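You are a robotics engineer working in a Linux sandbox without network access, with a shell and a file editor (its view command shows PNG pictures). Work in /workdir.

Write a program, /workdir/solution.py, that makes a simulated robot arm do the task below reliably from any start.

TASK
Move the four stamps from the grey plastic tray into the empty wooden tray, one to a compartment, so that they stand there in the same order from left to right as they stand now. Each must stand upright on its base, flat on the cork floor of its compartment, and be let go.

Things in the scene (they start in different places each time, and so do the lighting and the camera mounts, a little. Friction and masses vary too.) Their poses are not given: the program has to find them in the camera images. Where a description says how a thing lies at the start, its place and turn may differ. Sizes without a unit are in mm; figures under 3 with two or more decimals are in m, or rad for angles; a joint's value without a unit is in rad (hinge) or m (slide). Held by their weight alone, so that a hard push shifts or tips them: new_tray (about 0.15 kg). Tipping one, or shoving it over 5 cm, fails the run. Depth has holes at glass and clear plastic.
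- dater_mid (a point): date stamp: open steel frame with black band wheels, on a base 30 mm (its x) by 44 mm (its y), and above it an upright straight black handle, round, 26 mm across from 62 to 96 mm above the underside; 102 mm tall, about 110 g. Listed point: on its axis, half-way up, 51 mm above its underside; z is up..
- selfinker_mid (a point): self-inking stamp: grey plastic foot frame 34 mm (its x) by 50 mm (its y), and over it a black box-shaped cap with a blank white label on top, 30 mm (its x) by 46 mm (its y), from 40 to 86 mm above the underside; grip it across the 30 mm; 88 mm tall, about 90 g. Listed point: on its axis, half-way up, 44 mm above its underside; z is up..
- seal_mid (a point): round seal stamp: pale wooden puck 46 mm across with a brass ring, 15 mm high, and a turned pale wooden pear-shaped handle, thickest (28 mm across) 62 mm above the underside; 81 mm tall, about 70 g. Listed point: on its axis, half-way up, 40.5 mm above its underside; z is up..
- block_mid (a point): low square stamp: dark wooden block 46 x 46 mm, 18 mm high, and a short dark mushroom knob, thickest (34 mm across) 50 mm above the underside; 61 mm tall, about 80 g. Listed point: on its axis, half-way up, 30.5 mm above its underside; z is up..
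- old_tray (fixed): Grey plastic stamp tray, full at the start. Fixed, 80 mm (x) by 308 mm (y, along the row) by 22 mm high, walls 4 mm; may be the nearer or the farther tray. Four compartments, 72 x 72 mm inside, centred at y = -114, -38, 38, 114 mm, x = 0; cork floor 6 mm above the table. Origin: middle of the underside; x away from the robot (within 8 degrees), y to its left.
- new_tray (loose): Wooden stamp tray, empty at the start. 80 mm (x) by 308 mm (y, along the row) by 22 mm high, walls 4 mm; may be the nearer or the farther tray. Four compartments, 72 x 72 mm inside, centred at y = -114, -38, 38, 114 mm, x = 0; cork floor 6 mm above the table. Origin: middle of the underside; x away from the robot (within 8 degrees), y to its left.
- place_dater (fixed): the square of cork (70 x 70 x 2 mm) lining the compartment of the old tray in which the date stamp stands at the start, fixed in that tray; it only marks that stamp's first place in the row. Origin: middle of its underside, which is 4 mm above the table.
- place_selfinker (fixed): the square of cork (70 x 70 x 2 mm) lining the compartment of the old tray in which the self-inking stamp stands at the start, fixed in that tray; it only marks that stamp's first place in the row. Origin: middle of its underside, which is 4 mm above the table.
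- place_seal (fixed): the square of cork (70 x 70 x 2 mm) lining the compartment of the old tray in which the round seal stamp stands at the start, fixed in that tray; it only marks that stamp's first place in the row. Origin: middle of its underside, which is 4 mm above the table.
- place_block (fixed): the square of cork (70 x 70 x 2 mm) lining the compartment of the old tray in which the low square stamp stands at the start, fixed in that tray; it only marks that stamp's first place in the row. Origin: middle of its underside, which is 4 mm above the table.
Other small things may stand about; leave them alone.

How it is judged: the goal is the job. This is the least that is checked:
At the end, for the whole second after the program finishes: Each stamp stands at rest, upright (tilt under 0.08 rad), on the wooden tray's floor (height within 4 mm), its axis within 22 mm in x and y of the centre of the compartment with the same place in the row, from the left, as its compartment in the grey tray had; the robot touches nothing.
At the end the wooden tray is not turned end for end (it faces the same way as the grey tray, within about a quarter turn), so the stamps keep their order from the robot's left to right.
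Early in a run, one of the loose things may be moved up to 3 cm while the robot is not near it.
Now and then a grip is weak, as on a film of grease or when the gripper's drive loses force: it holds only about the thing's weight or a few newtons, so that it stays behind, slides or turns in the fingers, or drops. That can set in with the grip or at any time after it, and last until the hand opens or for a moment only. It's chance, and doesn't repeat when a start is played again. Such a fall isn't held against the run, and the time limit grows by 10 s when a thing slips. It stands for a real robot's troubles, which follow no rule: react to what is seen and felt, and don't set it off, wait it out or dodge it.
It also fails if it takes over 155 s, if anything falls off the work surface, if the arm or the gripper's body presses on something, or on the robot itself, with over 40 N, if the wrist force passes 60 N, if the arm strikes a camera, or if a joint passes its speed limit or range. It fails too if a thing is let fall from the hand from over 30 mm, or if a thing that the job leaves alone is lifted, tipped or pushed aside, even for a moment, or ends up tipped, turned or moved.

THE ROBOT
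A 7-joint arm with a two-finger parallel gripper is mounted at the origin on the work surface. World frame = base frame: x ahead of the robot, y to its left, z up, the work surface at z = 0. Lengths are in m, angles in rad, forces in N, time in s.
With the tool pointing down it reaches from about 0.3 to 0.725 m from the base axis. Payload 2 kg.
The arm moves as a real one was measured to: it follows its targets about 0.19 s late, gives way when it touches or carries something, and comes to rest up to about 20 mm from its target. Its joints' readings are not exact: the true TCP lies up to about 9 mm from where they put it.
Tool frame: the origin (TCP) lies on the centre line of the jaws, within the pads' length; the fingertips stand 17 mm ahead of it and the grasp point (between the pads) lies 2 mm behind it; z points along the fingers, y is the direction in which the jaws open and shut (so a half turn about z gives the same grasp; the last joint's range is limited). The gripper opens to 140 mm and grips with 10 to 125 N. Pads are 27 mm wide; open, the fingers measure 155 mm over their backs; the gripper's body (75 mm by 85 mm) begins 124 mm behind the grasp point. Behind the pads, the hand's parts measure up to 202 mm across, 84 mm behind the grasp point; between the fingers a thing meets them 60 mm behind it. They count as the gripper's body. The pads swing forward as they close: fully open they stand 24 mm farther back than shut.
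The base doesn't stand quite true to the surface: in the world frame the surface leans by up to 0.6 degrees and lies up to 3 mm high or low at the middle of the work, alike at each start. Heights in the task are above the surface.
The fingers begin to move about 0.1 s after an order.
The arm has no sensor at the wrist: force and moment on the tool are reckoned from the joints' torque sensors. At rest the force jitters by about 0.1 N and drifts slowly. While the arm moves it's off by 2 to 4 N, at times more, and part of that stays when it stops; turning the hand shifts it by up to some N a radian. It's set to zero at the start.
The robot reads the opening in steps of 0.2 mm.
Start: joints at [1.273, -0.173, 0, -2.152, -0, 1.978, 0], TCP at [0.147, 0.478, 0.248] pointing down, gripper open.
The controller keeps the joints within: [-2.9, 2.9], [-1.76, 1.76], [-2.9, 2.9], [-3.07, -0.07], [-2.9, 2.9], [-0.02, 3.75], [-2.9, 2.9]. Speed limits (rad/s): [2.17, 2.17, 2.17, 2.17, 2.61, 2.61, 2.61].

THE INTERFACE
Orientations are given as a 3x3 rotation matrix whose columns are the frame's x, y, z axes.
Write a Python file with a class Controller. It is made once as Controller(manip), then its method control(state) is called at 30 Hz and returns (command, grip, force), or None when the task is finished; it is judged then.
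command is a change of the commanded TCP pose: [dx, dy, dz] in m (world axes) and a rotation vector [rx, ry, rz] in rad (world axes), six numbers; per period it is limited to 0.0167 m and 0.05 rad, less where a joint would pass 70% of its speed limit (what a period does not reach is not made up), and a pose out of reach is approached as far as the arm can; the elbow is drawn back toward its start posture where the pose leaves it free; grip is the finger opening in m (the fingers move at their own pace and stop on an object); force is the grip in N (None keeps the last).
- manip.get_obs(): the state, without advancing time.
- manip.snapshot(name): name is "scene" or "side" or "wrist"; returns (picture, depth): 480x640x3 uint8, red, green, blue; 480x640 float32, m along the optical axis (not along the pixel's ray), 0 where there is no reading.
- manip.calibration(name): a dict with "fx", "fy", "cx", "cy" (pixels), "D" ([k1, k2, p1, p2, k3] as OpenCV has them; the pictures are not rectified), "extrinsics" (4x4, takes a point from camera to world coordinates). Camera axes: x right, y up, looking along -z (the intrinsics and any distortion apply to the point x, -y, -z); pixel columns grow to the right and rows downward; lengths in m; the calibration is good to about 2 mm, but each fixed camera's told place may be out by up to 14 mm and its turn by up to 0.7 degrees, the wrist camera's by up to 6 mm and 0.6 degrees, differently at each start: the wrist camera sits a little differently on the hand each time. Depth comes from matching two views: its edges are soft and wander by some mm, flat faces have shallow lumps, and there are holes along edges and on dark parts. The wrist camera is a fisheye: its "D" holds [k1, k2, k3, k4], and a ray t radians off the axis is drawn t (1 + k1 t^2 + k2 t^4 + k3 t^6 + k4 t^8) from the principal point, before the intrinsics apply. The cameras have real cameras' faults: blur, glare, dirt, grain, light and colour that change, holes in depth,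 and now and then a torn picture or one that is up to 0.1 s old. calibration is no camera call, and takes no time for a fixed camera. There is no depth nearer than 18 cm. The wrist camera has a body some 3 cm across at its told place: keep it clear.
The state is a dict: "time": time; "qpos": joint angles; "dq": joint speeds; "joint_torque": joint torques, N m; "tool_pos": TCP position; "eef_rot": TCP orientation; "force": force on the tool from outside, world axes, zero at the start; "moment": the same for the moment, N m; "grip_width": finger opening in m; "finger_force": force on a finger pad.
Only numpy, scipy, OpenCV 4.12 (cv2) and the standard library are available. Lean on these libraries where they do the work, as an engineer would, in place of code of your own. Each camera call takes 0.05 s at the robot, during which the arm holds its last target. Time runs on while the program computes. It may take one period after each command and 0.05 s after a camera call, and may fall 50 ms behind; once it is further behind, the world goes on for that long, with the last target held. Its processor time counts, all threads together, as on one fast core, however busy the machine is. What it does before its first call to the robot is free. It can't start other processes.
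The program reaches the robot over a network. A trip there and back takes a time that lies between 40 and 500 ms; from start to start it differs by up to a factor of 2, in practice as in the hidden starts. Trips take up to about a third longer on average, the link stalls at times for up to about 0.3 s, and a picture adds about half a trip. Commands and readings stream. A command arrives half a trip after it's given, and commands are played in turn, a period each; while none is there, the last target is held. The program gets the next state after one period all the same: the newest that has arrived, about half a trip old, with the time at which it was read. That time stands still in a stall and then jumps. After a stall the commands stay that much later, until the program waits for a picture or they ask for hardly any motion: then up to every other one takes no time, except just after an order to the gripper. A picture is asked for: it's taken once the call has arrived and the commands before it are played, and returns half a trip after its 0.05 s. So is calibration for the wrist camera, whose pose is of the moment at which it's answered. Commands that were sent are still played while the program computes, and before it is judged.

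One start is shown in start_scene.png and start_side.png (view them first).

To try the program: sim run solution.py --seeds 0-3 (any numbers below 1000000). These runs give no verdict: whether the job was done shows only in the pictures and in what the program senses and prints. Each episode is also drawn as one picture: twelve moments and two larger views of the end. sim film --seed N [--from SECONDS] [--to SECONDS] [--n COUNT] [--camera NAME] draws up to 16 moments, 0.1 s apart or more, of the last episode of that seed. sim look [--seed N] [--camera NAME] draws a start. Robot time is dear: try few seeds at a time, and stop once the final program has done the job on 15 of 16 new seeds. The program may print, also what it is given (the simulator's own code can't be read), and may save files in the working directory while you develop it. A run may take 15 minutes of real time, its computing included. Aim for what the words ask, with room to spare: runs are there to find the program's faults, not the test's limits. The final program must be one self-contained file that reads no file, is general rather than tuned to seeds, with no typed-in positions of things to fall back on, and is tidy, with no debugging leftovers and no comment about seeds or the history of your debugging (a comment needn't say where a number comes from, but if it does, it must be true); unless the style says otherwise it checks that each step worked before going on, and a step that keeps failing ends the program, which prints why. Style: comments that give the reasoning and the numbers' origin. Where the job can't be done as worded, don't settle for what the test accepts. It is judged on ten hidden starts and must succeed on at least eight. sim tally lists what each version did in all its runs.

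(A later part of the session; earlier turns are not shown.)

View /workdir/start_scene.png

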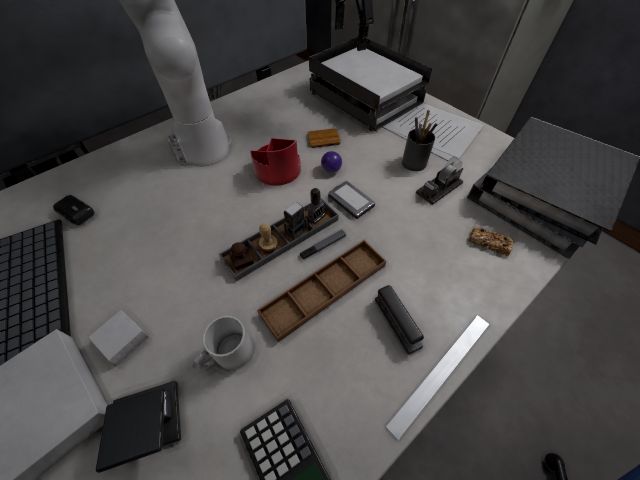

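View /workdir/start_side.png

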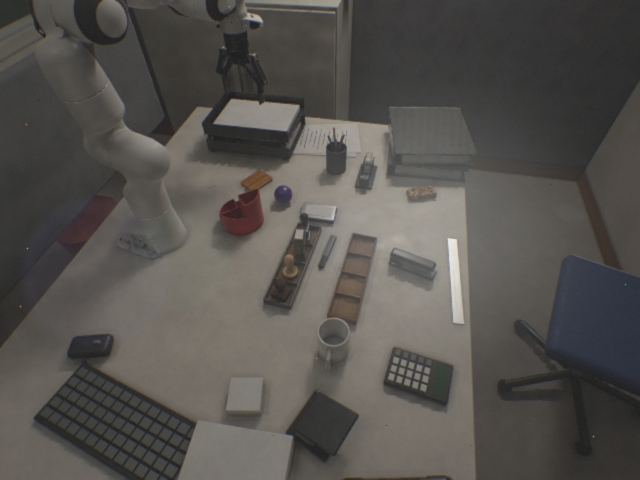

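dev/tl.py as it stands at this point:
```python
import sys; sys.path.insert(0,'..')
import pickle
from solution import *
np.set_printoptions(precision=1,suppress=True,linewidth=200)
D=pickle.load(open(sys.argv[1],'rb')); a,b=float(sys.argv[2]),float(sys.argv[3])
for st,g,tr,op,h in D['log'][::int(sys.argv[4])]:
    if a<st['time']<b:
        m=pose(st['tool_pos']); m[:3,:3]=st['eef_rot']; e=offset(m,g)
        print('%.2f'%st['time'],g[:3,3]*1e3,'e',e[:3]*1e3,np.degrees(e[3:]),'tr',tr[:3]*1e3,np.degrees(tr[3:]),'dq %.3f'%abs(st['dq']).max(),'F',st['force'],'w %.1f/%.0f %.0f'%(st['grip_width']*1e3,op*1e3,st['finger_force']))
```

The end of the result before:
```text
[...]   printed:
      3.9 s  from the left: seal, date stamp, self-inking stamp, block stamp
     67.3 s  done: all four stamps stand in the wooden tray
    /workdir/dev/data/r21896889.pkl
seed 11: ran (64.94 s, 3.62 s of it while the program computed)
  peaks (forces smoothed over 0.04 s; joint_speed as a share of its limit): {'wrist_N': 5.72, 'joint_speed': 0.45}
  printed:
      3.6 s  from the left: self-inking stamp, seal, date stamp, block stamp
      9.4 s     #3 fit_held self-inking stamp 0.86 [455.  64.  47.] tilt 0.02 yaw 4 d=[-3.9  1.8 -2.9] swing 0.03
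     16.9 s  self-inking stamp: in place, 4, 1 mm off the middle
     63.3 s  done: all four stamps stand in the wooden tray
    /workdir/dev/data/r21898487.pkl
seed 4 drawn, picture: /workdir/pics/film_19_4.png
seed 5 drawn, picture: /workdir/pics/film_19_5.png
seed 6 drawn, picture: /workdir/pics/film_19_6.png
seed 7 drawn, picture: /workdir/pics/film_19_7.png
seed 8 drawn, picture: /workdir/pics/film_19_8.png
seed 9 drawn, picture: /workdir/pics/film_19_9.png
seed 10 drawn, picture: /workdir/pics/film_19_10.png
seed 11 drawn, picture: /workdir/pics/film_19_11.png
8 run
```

```bash
cd /workdir/dev; python3 tl.py data/r21888384.pkl 35 39 2; echo; python3 tl.py data/r21896484.pkl 35 42 6;  echo; python3 tl.py data/r21885957.pkl 51 57.5 5; cat > ff.py <<'E'
import pickle,glob,sys,numpy as np
for f in sorted(glob.glob(sys.argv[1])):
    L=pickle.load(open(f,'rb'))['log']; seg=[];out=[]
    for st,g,tr,op,h in L:
        if h: seg.append((st['time'],st['finger_force'],st['grip_width']*1e3))
        elif seg: a=np.array(seg); out.append('%.0f-%.0fs F%.0f-%.0f w%.1f-%.1f'%(a[0,0],a[-1,0],a[:,1].min(),a[:,1].max(),a[:,2].min(),a[:,2].max())); seg=[]
    print(f[-12:],' | '.join(out))
E
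python3 ff.py 'data/r218[789]*'
```

```text
35.02 [653.1   9.3 144.3] e [ 4.3  5.9 16.5] [ 0.3 -0.1 -1. ] tr [0. 0. 0.] [0. 0. 0.] dq 0.325 F [ 0.3 -1.2 -1.2] w 60.0/60 0
35.07 [653.1   9.3 135.8] e [ 4.2  0.2 25. ] [ 0.2 -0.1 -0.8] tr [0. 0. 0.] [0. 0. 0.] dq 0.168 F [ 0.1 -2.6 -0.6] w 60.0/60 0
35.15 [653.1   9.3 126.4] e [ 4.  -4.1 33.8] [ 0.2 -0.1 -0.9] tr [0. 0. 0.] [0. 0. 0.] dq 0.045 F [ 0.1 -2.6  0. ] w 60.0/60 0
35.22 [653.1   9.3 116.6] e [ 3.8 -3.9 42.2] [ 0.2 -0.1 -0.9] tr [0. 0. 0.] [0. 0. 0.] dq 0.100 F [ 0.  -1.6  0. ] w 60.0/60 0
35.28 [653.1   9.3 106.7] e [ 3.4 -3.  49.2] [ 0.2 -0.2 -0.8] tr [0. 0. 0.] [0. 0. 0.] dq 0.156 F [-0.3 -1.8  0.8] w 60.0/60 0
35.35 [653.1   9.3  97.1] e [ 2.8 -2.2 54.3] [ 0.2 -0.2 -0.8] tr [0. 0. 0.] [0. 0. 0.] dq 0.211 F [-0.4 -1.6  2.1] w 60.0/60 0
35.39 [653.1   9.3  88.1] e [ 2.5 -1.9 59.4] [ 0.2 -0.2 -0.7] tr [0. 0. 0.] [0. 0. 0.] dq 0.242 F [-0.6 -1.8  2. ] w 60.0/60 0
35.48 [653.1   9.3  80.2] e [ 2.  -1.6 56.4] [ 0.2 -0.3 -0.7] tr [0. 0. 0.] [0. 0. 0.] dq 0.300 F [ 0.3 -1.   1.4] w 60.0/60 0
35.55 [653.1   9.3  73.6] e [ 1.7 -1.2 53.2] [ 0.1 -0.2 -0.7] tr [0. 0. 0.] [0. 0. 0.] dq 0.322 F [ 0.2 -1.2  1.4] w 60.0/60 0
35.62 [653.1   9.3  68.9] e [ 1.4 -0.5 47.4] [ 0.1 -0.2 -0.6] tr [0. 0. 0.] [0. 0. 0.] dq 0.326 F [ 0.2 -0.8  1.1] w 60.0/60 0
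35.68 [653.1   9.3  66.4] e [ 1.2  0.4 39.2] [ 0.1 -0.2 -0.4] tr [0. 0. 0.] [0. 0. 0.] dq 0.316 F [-0.7 -0.4  0.8] w 60.0/60 0
35.75 [653.1   9.3  66.1] e [ 1.   1.  29.1] [ 0.1 -0.1 -0.2] tr [0. 0. 0.] [0. 0. 0.] dq 0.292 F [-1.3 -0.2  0.5] w 60.0/60 0
35.80 [653.1   9.3  66.1] e [ 0.8  1.2 21.9] [ 0.1 -0.1 -0.2] tr [0. 0. 0.] [0. 0. 0.] dq 0.267 F [-0.9 -0.1  0.3] w 60.0/60 0
35.85 [653.1   9.3  66.1] e [ 0.6  1.4 15.2] [ 0.1 -0.  -0.1] tr [0. 0. 0.] [0. 0. 0.] dq 0.235 F [-1.  -0.6 -0. ] w 60.0/60 0
35.95 [653.1   9.3  66.1] e [0.4 1.3 4.6] [ 0.1  0.  -0. ] tr [0. 0. 0.] [0. 0. 0.] dq 0.154 F [-0.8  0.1 -0.7] w 60.0/60 0
36.02 [653.1   9.3  66.1] e [ 0.3  1.  -0. ] [ 0.1  0.1 -0.1] tr [0. 0. 0.] [0. 0. 0.] dq 0.091 F [-1.1  0.1 -0.9] w 60.0/60 0
36.08 [653.1   9.3  66.1] e [ 0.3  0.6 -2.5] [ 0.1  0.1 -0.1] tr [0. 0. 0.] [0. 0. 0.] dq 0.037 F [-1.  -0.  -0.7] w 60.0/60 0
36.13 [653.1   9.3  66.1] e [ 0.4  0.5 -3.1] [ 0.1  0.1 -0.1] tr [0. 0. 0.] [0. 0. 0.] dq 0.013 F [-0.8 -0.1 -0.3] w 60.0/60 0
36.17 [653.1   9.3  66.1] e [ 0.5  0.4 -3.1] [ 0.1  0.1 -0.1] tr [0. 0. 0.] [0. 0. 0.] dq 0.013 F [-0.7 -0.1  0.4] w 60.0/55 0
36.27 [653.1   9.3  66.1] e [ 0.9  0.4 -3. ] [ 0.1  0.  -0.1] tr [0. 0. 0.] [0. 0. 0.] dq 0.011 F [-0.7  0.   0.3] w 60.0/50 0
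36.34 [653.1   9.3  66.1] e [ 1.   0.5 -3. ] [ 0.1 -0.  -0.1] tr [0. 0. 0.] [0. 0. 0.] dq 0.006 F [-0.8  0.   0.2] w 60.0/45 0
36.40 [653.1   9.3  66.1] e [ 1.   0.6 -3. ] [ 0.1 -0.  -0.1] tr [0. 0. 0.] [0. 0. 0.] dq 0.003 F [-0.9 -0.   0. ] w 60.0/40 0
36.48 [653.1   9.3  66.1] e [ 1.1  0.6 -3. ] [ 0.1 -0.  -0.1] tr [0. 0. 0.] [0. 0. 0.] dq 0.002 F [-1.  -0.   0.1] w 58.0/35 0
36.52 [653.1   9.3  66.1] e [ 1.1  0.6 -3. ] [ 0.1 -0.  -0.1] tr [0. 0. 0.] [0. 0. 0.] dq 0.001 F [-0.7  0.   0.2] w 55.4/30 0
36.61 [653.1   9.3  66.1] e [ 1.1  0.6 -3. ] [ 0.1 -0.  -0.1] tr [0. 0. 0.] [0. 0. 0.] dq 0.001 F [-0.9 -0.   0.1] w 48.4/0 0
36.66 [653.1   9.3  66.1] e [ 1.1  0.6 -3. ] [ 0.1 -0.  -0.1] tr [0. 0. 0.] [0. 0. 0.] dq 0.001 F [-0.9 -0.   0.1] w 45.3/0 0
36.74 [653.1   9.3  66.1] e [ 1.1  0.6 -3. ] [ 0.1 -0.  -0.1] tr [0. 0. 0.] [0. 0. 0.] dq 0.001 F [-0.9 -0.1  0.1] w 38.4/0 0
36.82 [653.1   9.3  66.1] e [ 1.1  0.6 -3. ] [ 0.1 -0.  -0.1] tr [0. 0. 0.] [0. 0. 0.] dq 0.009 F [-1.5 -0.2  2.2] w 33.0/0 4
36.88 [653.1   9.3  66.1] e [ 1.2  0.6 -2.7] [ 0.1 -0.1 -0.1] tr [0. 0. 0.] [0. 0. 0.] dq 0.037 F [-2.4 -0.2  0.5] w 30.6/0 39
36.91 [653.1   9.3  68.1] e [ 1.4  0.6 -4.7] [ 0.1 -0.1 -0.1] tr [0. 0. 0.] [0. 0. 0.] dq 0.004 F [-1.5 -0.1  0.6] w 30.6/0 39
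37.02 [653.1   9.3  73.5] e [  1.4   0.6 -10.1] [ 0.1 -0.1 -0.1] tr [0. 0. 0.] [0. 0. 0.] dq 0.001 F [-1.4 -0.2  0.2] w 30.6/0 39
37.08 [653.1   9.3  80.9] e [  1.4   0.6 -17.5] [ 0.1 -0.1 -0.1] tr [0. 0. 0.] [0. 0. 0.] dq 0.003 F [-1.2 -0.2 -0.6] w 31.1/0 30
37.12 [653.1   9.3  88.9] e [  1.3   0.6 -25.6] [ 0.1 -0.1 -0.1] tr [0. 0. 0.] [0. 0. 0.] dq 0.003 F [-1.5  0.  -0.7] w 32.5/0 9
37.22 [653.1   9.3  96.3] e [  1.3   0.6 -33. ] [ 0.1 -0.1 -0.1] tr [0. 0. 0.] [0. 0. 0.] dq 0.001 F [-1.1 -0.1 -0.7] w 32.7/0 7
37.28 [653.1   9.3 101.7] e [  1.4   0.6 -38.2] [ 0.1 -0.1 -0.1] tr [0. 0. 0.] [0. 0. 0.] dq 0.010 F [-1.2 -0.2 -1.5] w 32.7/0 7
37.35 [653.1   9.3 103.8] e [  1.3   0.7 -38.7] [ 0.1 -0.  -0.1] tr [0. 0. 0.] [0. 0. 0.] dq 0.164 F [-0.9 -0.  -1.8] w 32.7/0 7
37.40 [653.1   9.3 103.8] e [  1.    0.8 -35.9] [ 0.1  0.1 -0.1] tr [0. 0. 0.] [0. 0. 0.] dq 0.220 F [-1.1  0.7 -1.7] w 32.7/0 7
37.47 [653.1   9.3 103.8] e [  1.3   1.  -29.7] [ 0.2  0.2 -0.1] tr [0. 0. 0.] [0. 0. 0.] dq 0.254 F [-1.6  0.7 -1.6] w 32.7/0 6
37.54 [653.1   9.3 103.8] e [  2.    1.1 -20.6] [ 0.2  0.2 -0.1] tr [0. 0. 0.] [0. 0. 0.] dq 0.291 F [-1.4  1.7  0.5] w 31.0/0 3
37.60 [653.1   9.3 103.8] e [  2.1   1.1 -12.5] [ 0.1  0.2 -0. ] tr [0. 0. 0.] [0. 0. 0.] dq 0.296 F [-0.5 -0.  -0.4] w 17.6/0 1
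37.67 [653.1   9.3 106.3] e [ 2.8  1.1 -6.5] [ 0.1  0.1 -0. ] tr [0. 0. 0.] [0. 0. 0.] dq 0.151 F [ 0.5 -0.1 -0.9] w 0.3/0 0
37.72 [653.1   9.3 112.8] e [ 3.3  1.2 -8.4] [ 0.2 -0.1 -0.1] tr [0. 0. 0.] [0. 0. 0.] dq 0.114 F [ 0.7  0.6 -1.5] w 0.0/0 0
37.81 [653.1   9.3 122.1] e [  3.4   1.1 -13.6] [ 0.2 -0.2 -0.1] tr [0. 0. 0.] [0. 0. 0.] dq 0.032 F [ 0.1  0.9 -1.6] w 0.0/0 0
37.86 [653.1   9.3 132.8] e [  3.4   1.1 -23.9] [ 0.2 -0.2 -0.1] tr [0. 0. 0.] [0. 0. 0.] dq 0.006 F [ 0.   0.6 -1.8] w 0.0/0 0
37.94 [653.1   9.3 143.4] e [  3.    1.1 -34.6] [ 0.2 -0.2 -0.1] tr [0. 0. 0.] [0. 0. 0.] dq 0.008 F [ 0.4  0.6 -2.3] w 0.0/0 0
38.02 [653.1   9.3 152.7] e [  2.5   1.1 -44. ] [ 0.2 -0.1 -0.1] tr [0. 0. 0.] [0. 0. 0.] dq 0.031 F [ 0.5  0.8 -2.3] w 0.0/0 0
38.08 [653.1   9.3 159.3] e [  2.1   1.2 -50.1] [ 0.2  0.  -0.1] tr [0. 0. 0.] [0. 0. 0.] dq 0.095 F [ 0.3  1.  -3.1] w 0.0/0 0
38.15 [653.1   9.3 161.8] e [  1.7   1.3 -49.5] [ 0.2  0.2 -0.1] tr [0. 0. 0.] [0. 0. 0.] dq 0.204 F [-0.1  1.2 -3.3] w 0.0/0 0
38.21 [653.2  11.7 161.8] e [  1.6  -1.1 -44.2] [0.2 0.3 0.2] tr [0. 0. 0.] [0. 0. 0.] dq 0.277 F [-0.3  0.9 -3.1] w 0.0/56 0
38.27 [653.4  18.2 161.8] e [  1.7  -7.6 -36.6] [0.2 0.3 0.7] tr [0. 0. 0.] [0. 0. 0.] dq 0.325 F [ 0.4  1.4 -2.5] w 0.0/56 0
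38.33 [653.7  27.6 161.8] e [  1.9 -17.1 -27.3] [0.1 0.3 1.4] tr [0. 0. 0.] [0. 0. 0.] dq 0.336 F [-0.3  1.3 -1. ] w 0.0/56 0
38.41 [654.   38.8 161.8] e [  2.1 -28.2 -13.5] [0.1 0.2 2.3] tr [0. 0. 0.] [0. 0. 0.] dq 0.280 F [-1.4  0.4 -0.4] w 0.0/56 0
38.48 [654.4  50.5 161.8] e [  1.9 -40.   -3.5] [0.1 0.1 3.2] tr [0. 0. 0.] [0. 0. 0.] dq 0.159 F [-0.9 -0.5  0.7] w 4.0/56 0
38.55 [654.7  61.7 161.9] e [  2.  -50.4   2. ] [ 0.1 -0.1  3.9] tr [0. 0. 0.] [0. 0. 0.] dq 0.103 F [-1.2 -1.1  0.4] w 20.2/56 0
38.61 [655.   71.1 161.9] e [  2.2 -57.6   3.8] [ 0.2 -0.2  4.4] tr [0. 0. 0.] [0. 0. 0.] dq 0.188 F [-0.7 -0.8  0. ] w 34.8/56 0
38.65 [655.2  77.6 161.9] e [  2.  -61.4   3.8] [ 0.3 -0.2  4.6] tr [0. 0. 0.] [0. 0. 0.] dq 0.218 F [-0.4 -0.8 -0.6] w 45.3/56 0
38.75 [655.3  80.  161.9] e [  1.4 -54.2   2.9] [ 0.3 -0.1  4. ] tr [0. 0. 0.] [0. 0. 0.] dq 0.388 F [ 1.  -1.6  1.1] w 56.1/56 0
38.80 [655.3  80.  161.9] e [  0.9 -47.3   2.2] [0.3 0.  3.4] tr [0. 0. 0.] [0. 0. 0.] dq 0.453 F [ 1.1 -2.4  1.9] w 56.1/56 0
38.87 [655.3  80.  161.9] e [  0.2 -36.3   1.2] [0.3 0.1 2.6] tr [0. 0. 0.] [0. 0. 0.] dq 0.499 F [-0.1 -1.1  1.4] w 56.1/56 0
38.95 [655.3  80.  161.9] e [ -0.4 -21.2   0.4] [0.3 0.1 1.7] tr [0. 0. 0.] [0. 0. 0.] dq 0.479 F [ 0.   1.2 -0.3] w 56.1/56 0

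35.12 [630.3 128.4 157.1] e [ 4.1 50.2 -1.7] [ 0.5  0.  -4.4] tr [0. 0. 0.] [0. 0. 0.] dq 0.502 F [-0.7  0.9 -2.6] w 60.0/60 0
35.31 [630.3 128.4 142.9] e [ 5.5 18.  12.6] [ 0.4  0.1 -1.9] tr [0. 0. 0.] [0. 0. 0.] dq 0.455 F [-1.2 -0.4 -2.9] w 60.0/60 0
35.52 [630.3 128.4 116. ] e [ 5.  -1.5 40.4] [ 0.3  0.1 -0.6] tr [0. 0. 0.] [0. 0. 0.] dq 0.063 F [-1.6 -0.9 -1.5] w 60.0/60 0
35.72 [630.3 128.4  87.2] e [ 3.5  0.3 60.9] [ 0.4 -0.2 -0.3] tr [0. 0. 0.] [0. 0. 0.] dq 0.213 F [-1.2  0.3 -0.4] w 60.0/60 0
35.90 [630.3 128.4  67.6] e [ 1.8  1.6 59.9] [ 0.5 -0.2 -0.1] tr [0. 0. 0.] [0. 0. 0.] dq 0.315 F [-2.   0.6 -0.6] w 60.0/60 0
36.12 [630.3 128.4  64.6] e [ 0.7  1.7 27.8] [ 0.4 -0.1 -0.1] tr [0. 0. 0.] [0. 0. 0.] dq 0.293 F [-0.1  0.5 -2.1] w 60.0/60 0
36.33 [630.3 128.4  64.6] e [0.3 1.2 3.5] [ 0.3  0.  -0.1] tr [0. 0. 0.] [0. 0. 0.] dq 0.146 F [-0.8  0.8 -1.2] w 60.0/60 0
36.45 [630.3 128.4  64.6] e [ 0.3  1.3 -2.7] [ 0.3  0.1 -0.1] tr [0. 0. 0.] [0. 0. 0.] dq 0.036 F [-1.5  0.4 -0.6] w 60.0/60 0
36.71 [630.3 128.4  64.6] e [ 1.   1.5 -3.1] [ 0.4 -0.  -0.1] tr [0. 0. 0.] [0. 0. 0.] dq 0.005 F [-1.6  0.7 -0. ] w 60.0/52 0
36.92 [630.3 128.4  64.6] e [ 1.1  1.5 -3. ] [ 0.4 -0.  -0.1] tr [0. 0. 0.] [0. 0. 0.] dq 0.000 F [-1.5  0.7 -0.1] w 60.0/38 0
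37.12 [630.3 128.4  64.6] e [ 1.1  1.5 -3. ] [ 0.4 -0.  -0.1] tr [0. 0. 0.] [0. 0. 0.] dq 0.001 F [-1.6  0.8 -0.1] w 56.7/0 0
37.30 [630.3 128.4  64.6] e [ 1.1  1.5 -3. ] [ 0.4 -0.  -0.1] tr [0. 0. 0.] [0. 0. 0.] dq 0.001 F [-1.6  0.9 -0. ] w 43.4/0 0
37.52 [630.3 128.4  66.7] e [ 1.3  1.6 -4.8] [ 0.4 -0.1 -0.1] tr [0. 0. 0.] [0. 0. 0.] dq 0.006 F [-1.4  0.9  0. ] w 30.6/0 39
37.73 [630.3 128.4  87.6] e [  1.3   1.6 -25.6] [ 0.4 -0.1 -0.1] tr [0. 0. 0.] [0. 0. 0.] dq 0.002 F [-1.5  0.9 -0.3] w 30.6/0 39
37.93 [630.3 128.4 102.5] e [  1.3   1.6 -40.5] [ 0.4 -0.1 -0.1] tr [0. 0. 0.] [0. 0. 0.] dq 0.001 F [-1.5  0.8 -0.3] w 30.6/0 39
38.12 [630.3 128.4 102.5] e [  1.2   1.4 -36.5] [ 0.3  0.1 -0.1] tr [0. 0. 0.] [0. 0. 0.] dq 0.213 F [-1.1  0.8 -3.3] w 30.6/0 39
38.33 [630.3 128.4 102.5] e [  2.9   2.2 -12.6] [ 0.4  0.2 -0.1] tr [0. 0. 0.] [0. 0. 0.] dq 0.221 F [-0.   0.3 -3.3] w 30.6/0 39
38.51 [630.3 128.4 102.5] e [3.2 2.7 1.7] [ 0.6 -0.1 -0.1] tr [0. 0. 0.] [0. 0. 0.] dq 0.056 F [-0.3 -0.2 -2.7] w 30.4/0 41
39.23 [626.6 125.2 102.6] e [6.1 5.7 2.5] [ 0.5 -0.  -0.1] tr [0. 0. 0.] [0. 0. 0.] dq 0.001 F [ 0.2 -0.1 -3.6] w 30.4/0 41
39.45 [610.2 110.9 103.2] e [22.6 19.9  1.9] [ 0.4 -0.  -0.1] tr [0. 0. 0.] [0. 0. 0.] dq 0.001 F [ 0.2  0.1 -3.5] w 30.4/0 41
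39.66 [586.2  89.9 104. ] e [45.3 38.4 -0.8] [ 0.3  0.  -0. ] tr [0. 0. 0.] [0. 0. 0.] dq 0.162 F [ 0.8  0.6 -2.5] w 30.4/0 41
39.85 [560.6  67.6 104.9] e [61.  49.6 -5.9] [0.1 0.1 0. ] tr [0. 0. 0.] [0. 0. 0.] dq 0.383 F [ 0.9  1.  -3.3] w 30.4/0 41
40.06 [539.6  49.2 105.7] e [60.9 47.4 -5.8] [0.  0.2 0.1] tr [0. 0. 0.] [0. 0. 0.] dq 0.530 F [ 0.   0.9 -2.9] w 30.4/0 41
40.24 [529.3  40.3 106.1] e [47.8 34.2 -3.6] [ 0.1  0.4 -0. ] tr [0. 0. 0.] [0. 0. 0.] dq 0.531 F [-0.3  0.  -2.1] w 30.4/0 41
40.46 [529.   40.  106.4] e [21.9 12.8 -2. ] [ 0.3  0.4 -0.1] tr [0. 0. 0.] [0. 0. 0.] dq 0.410 F [-0.8 -0.8 -0.9] w 30.4/0 41
40.65 [529.   40.  106.4] e [ 6.1  1.9 -1. ] [ 0.3  0.4 -0.1] tr [0. 0. 0.] [0. 0. 0.] dq 0.198 F [-0.  -0.1 -1.8] w 30.4/0 41
40.82 [529.   40.  106.4] e [0.9 0.4 0.2] [ 0.4  0.4 -0.1] tr [0. 0. 0.] [0. 0. 0.] dq 0.036 F [ 0.5  0.1 -2.8] w 30.4/0 41
41.60 [528.3  40.3  95.9] e [ 1.3  0.1 10.7] [ 0.4  0.4 -0.3] tr [0. 0. 0.] [0. 0. 0.] dq 0.001 F [ 0.7 -0.1 -3. ] w 30.4/0 41
41.75 [527.5  40.6  85.3] e [ 2.1 -0.2 21.2] [ 0.4  0.4 -0.4] tr [0. 0. 0.] [0. 0. 0.] dq 0.036 F [ 0.2 -0.1 -3. ] w 30.4/0 41

51.11 [ 648.8 -148.9  109.2] e [  1.1   0.2 -36.9] [ 0.1  0.2 -0.1] tr [0. 0. 0.] [0. 0. 0.] dq 0.192 F [-1.2 -2.9 -2.5] w 24.9/0 40
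51.26 [ 648.8 -148.9  109.2] e [  1.8   0.3 -22.7] [ 0.2  0.3 -0.1] tr [0. 0. 0.] [0. 0. 0.] dq 0.248 F [-0.4 -2.3 -2.3] w 24.9/0 40
51.45 [ 648.8 -148.9  109.2] e [ 2.9 -0.1 -1.9] [ 0.1  0.1 -0.1] tr [0. 0. 0.] [0. 0. 0.] dq 0.102 F [-0.8 -1.4 -1. ] w 24.9/0 40
52.02 [ 648.5 -148.7  109.2] e [2.4 0.  2.3] [ 0.1  0.1 -0.1] tr [0. 0. 0.] [0. 0. 0.] dq 0.001 F [-0.1 -0.9 -1.5] w 24.9/0 40
52.19 [ 639.5 -145.1  109.2] e [11.4 -3.6  2.4] [0.1 0.1 0.5] tr [0. 0. 0.] [0. 0. 0.] dq 0.002 F [-0.2 -1.  -1.5] w 24.9/0 40
52.36 [ 620.2 -137.3  109. ] e [ 30.5 -11.4   2.3] [0.1 0.1 1.5] tr [0. 0. 0.] [0. 0. 0.] dq 0.031 F [ 0.2 -1.3 -0.9] w 24.9/0 40
52.52 [ 593.8 -126.6  108.8] e [ 52.4 -21.5  -1.4] [-0.1  0.2  2.5] tr [0. 0. 0.] [0. 0. 0.] dq 0.282 F [ 1.  -1.9 -1.1] w 24.9/0 40
52.69 [ 563.5 -114.3  108.6] e [ 69.6 -29.2  -4.3] [-0.1  0.3  3.2] tr [0. 0. 0.] [0. 0. 0.] dq 0.491 F [ 0.7 -1.9 -0.9] w 24.9/0 40
52.86 [ 532.6 -101.7  108.3] e [ 79.4 -32.2  -3.9] [0.1 0.4 3.6] tr [0. 0. 0.] [0. 0. 0.] dq 0.657 F [ 0.3 -2.6 -0.3] w 24.9/0 40
53.02 [504.2 -90.2 108.1] e [ 81.4 -30.4  -2.3] [0.3 0.4 3.8] tr [0. 0. 0.] [0. 0. 0.] dq 0.718 F [ 0.7 -2.  -1.6] w 24.9/0 40
53.18 [481.7 -81.1 107.9] e [ 75.2 -26.8  -1.6] [0.3 0.5 3.5] tr [0. 0. 0.] [0. 0. 0.] dq 0.742 F [ 1.8 -1.3  0.1] w 24.9/0 40
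53.32 [468.2 -75.6 107.8] e [ 63.6 -22.1  -1.5] [0.4 0.6 2.9] tr [0. 0. 0.] [0. 0. 0.] dq 0.693 F [ 1.3 -1.3  0.7] w 24.9/0 40
53.52 [465.8 -74.6 108.2] e [31.  -9.2 -1.6] [0.4 0.7 1.3] tr [0. 0. 0.] [0. 0. 0.] dq 0.527 F [ 0.5 -1.2  0.7] w 24.9/0 40
53.69 [465.8 -74.6 108.2] e [11.  -1.7 -1.1] [0.4 0.5 0.4] tr [0. 0. 0.] [0. 0. 0.] dq 0.332 F [ 0.4 -0.8  1.5] w 24.9/0 40
53.85 [465.8 -74.6 108.2] e [ 1.5  0.8 -0.1] [0.3 0.5 0. ] tr [0. 0. 0.] [0. 0. 0.] dq 0.101 F [-0.1 -1.8  1.9] w 24.9/0 40
54.64 [466.  -74.5 105.8] e [-0.1  1.   3.2] [ 0.3  0.4 -0.2] tr [0. 0. 0.] [0. 0. 0.] dq 0.001 F [ 0.3 -1.7  2.1] w 24.9/0 40
54.81 [467.5 -74.   91.6] e [-1.6  0.4 17.5] [ 0.3  0.4 -0.6] tr [0. 0. 0.] [0. 0. 0.] dq 0.001 F [ 0.4 -1.7  2.1] w 24.9/0 40
54.84 [467.8 -73.9  89.2] e [-1.9  0.3 19.9] [ 0.3  0.4 -0.6] tr [0. 0. 0.] [0. 0. 0.] dq 0.006 F [ 0.2 -1.7  2.2] w 24.9/0 40
55.15 [467.8 -73.9  89.2] e [-1.   0.6 10.5] [ 0.2 -0.1 -0.5] tr [0. 0. 0.] [0. 0. 0.] dq 0.092 F [-0.2 -2.7  1.8] w 24.7/0 42
55.32 [467.8 -73.9  89.2] e [-0.2  0.8  3.3] [ 0.2 -0.  -0.2] tr [0. 0. 0.] [0. 0. 0.] dq 0.099 F [ 0.7 -2.   0.3] w 24.7/0 42
55.48 [467.8 -73.9  89.2] e [-0.   0.8 -1.1] [ 0.2  0.1 -0.2] tr [0. 0. 0.] [0. 0. 0.] dq 0.031 F [ 0.  -1.7  0.5] w 24.7/0 42
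55.64 [467.8 -73.9  82.5] e [0.1 0.8 5.1] [ 0.2  0.1 -0.2] tr [0. 0. 0.] [0. 0. 0.] dq 0.001 F [-0.  -1.9  0.9] w 24.7/0 42
55.82 [467.8 -73.9  75.9] e [ 0.2  0.8 11.7] [ 0.2  0.1 -0.1] tr [0. 0. 0.] [0. 0. 0.] dq 0.014 F [-0.1 -1.9  1. ] w 24.7/0 42
55.98 [467.8 -73.9  71.4] e [ 0.8  0.7 14.2] [ 0.2 -0.1 -0.1] tr [0. 0. 0.] [0. 0. 0.] dq 0.088 F [-0.  -1.7  1.5] w 24.7/0 42
56.15 [467.8 -73.9  68.4] e [ 0.5  0.7 10.6] [ 0.2 -0.1 -0.1] tr [0. 0. 0.] [0. 0. 0.] dq 0.110 F [-0.3 -2.8  0.6] w 24.7/0 42
56.30 [467.8 -73.9  65.4] e [0.1 0.7 7.6] [ 0.2  0.  -0.1] tr [0. 0. 0.] [0. 0. 0.] dq 0.074 F [ 0.1 -2.3  0.2] w 24.7/0 42
56.48 [467.8 -73.9  67.8] e [0.5 0.5 3. ] [ 0.2 -0.  -0.1] tr [0. 0. 0.] [0. 0. 0.] dq 0.002 F [-1.1 -2.2  4.3] w 24.7/33 42
56.64 [467.8 -73.9  67.8] e [0.5 0.5 3. ] [ 0.2 -0.  -0.1] tr [0. 0. 0.] [0. 0. 0.] dq 0.001 F [-1.7 -2.3  6.2] w 24.7/46 42
56.82 [467.8 -73.9  67.8] e [0.7 0.5 1.9] [ 0.2 -0.1 -0. ] tr [0. 0. 0.] [0. 0. 0.] dq 0.027 F [ 0.4 -2.3  1.8] w 34.8/54 0
56.98 [467.8 -73.9  70.2] e [ 0.5  0.5 -2.1] [ 0.2 -0.  -0.1] tr [0. 0. 0.] [0. 0. 0.] dq 0.013 F [ 0.7 -2.1  2.2] w 48.1/54 0
57.15 [467.8 -73.9  92.1] e [  0.5   0.5 -24.3] [ 0.2  0.  -0.1] tr [0. 0. 0.] [0. 0. 0.] dq 0.001 F [ 0.5 -1.7  2.1] w 54.0/54 0
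57.32 [467.8 -73.9 123.8] e [  0.6   0.5 -55.9] [ 0.2 -0.  -0.1] tr [0. 0. 0.] [0. 0. 0.] dq 0.006 F [ 0.3 -1.8  1.4] w 54.0/54 0
57.47 [467.8 -73.9 148.9] e [  0.1   0.7 -73.6] [ 0.3  0.5 -0. ] tr [0. 0. 0.] [0. 0. 0.] dq 0.376 F [ 0.6 -2.  -0.6] w 54.0/54 0
21871797.pkl 9-15s F40-40 w28.9-28.9 | 24-30s F39-39 w24.9-24.9 | 38-44s F31-39 w30.6-31.1 | 53-59s F41-41 w23.0-23.0
21872281.pkl 9-15s F32-40 w24.9-25.3 | 24-31s F39-40 w30.8-30.8 | 41-49s F27-41 w22.8-23.7 | 58-65s F40-40 w28.4-28.4
21872377.pkl 9-16s F32-40 w23.5-23.9 | 26-33s F26-40 w30.4-31.3 | 42-48s F40-41 w28.4-28.4 | 57-64s F39-40 w24.6-24.6
21885458.pkl 10-15s F39-39 w30.8-30.8 | 23-29s F40-40 w24.9-24.9 | 36-42s F38-39 w29.6-29.6 | 50-55s F39-39 w23.7-23.7
21885957.pkl 10-16s F38-40 w23.5-23.5 | 23-29s F39-39 w29.1-29.1 | 37-43s F39-40 w30.8-30.8 | 51-56s F7-42 w24.7-26.8
21886310.pkl 10-16s F39-40 w24.9-24.9 | 25-31s F39-40 w30.8-30.8 | 39-45s F39-40 w28.7-28.7 | 53-60s F39-40 w23.5-23.5
21888384.pkl 10-16s F39-40 w24.9-24.9 | 23-29s F21-40 w23.4-24.2 | 37-38s F1-39 w17.6-32.7 | 42-48s F39-40 w30.6-30.6 | 56-64s F39-39 w28.5-28.5
21895708.pkl 9-16s F39-39 w23.5-23.5 | 24-30s F39-40 w28.7-28.7 | 39-45s F39-39 w24.9-24.9 | 54-61s F25-40 w30.6-31.7
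21896484.pkl 9-15s F32-40 w23.4-23.9 | 23-29s F27-40 w24.9-25.6 | 37-44s F7-42 w30.4-32.7 | 53-59s F40-40 w28.4-28.4
21896889.pkl 10-17s F25-39 w30.6-31.7 | 25-32s F39-39 w28.9-28.9 | 41-48s F33-41 w23.2-23.5 | 56-62s F30-40 w24.9-25.4
21898487.pkl 8-14s F2-47 w28.4-29.9 | 22-29s F39-39 w24.7-24.7 | 37-44s F32-40 w23.5-23.9 | 52-59s F39-39 w30.6-30.6
```

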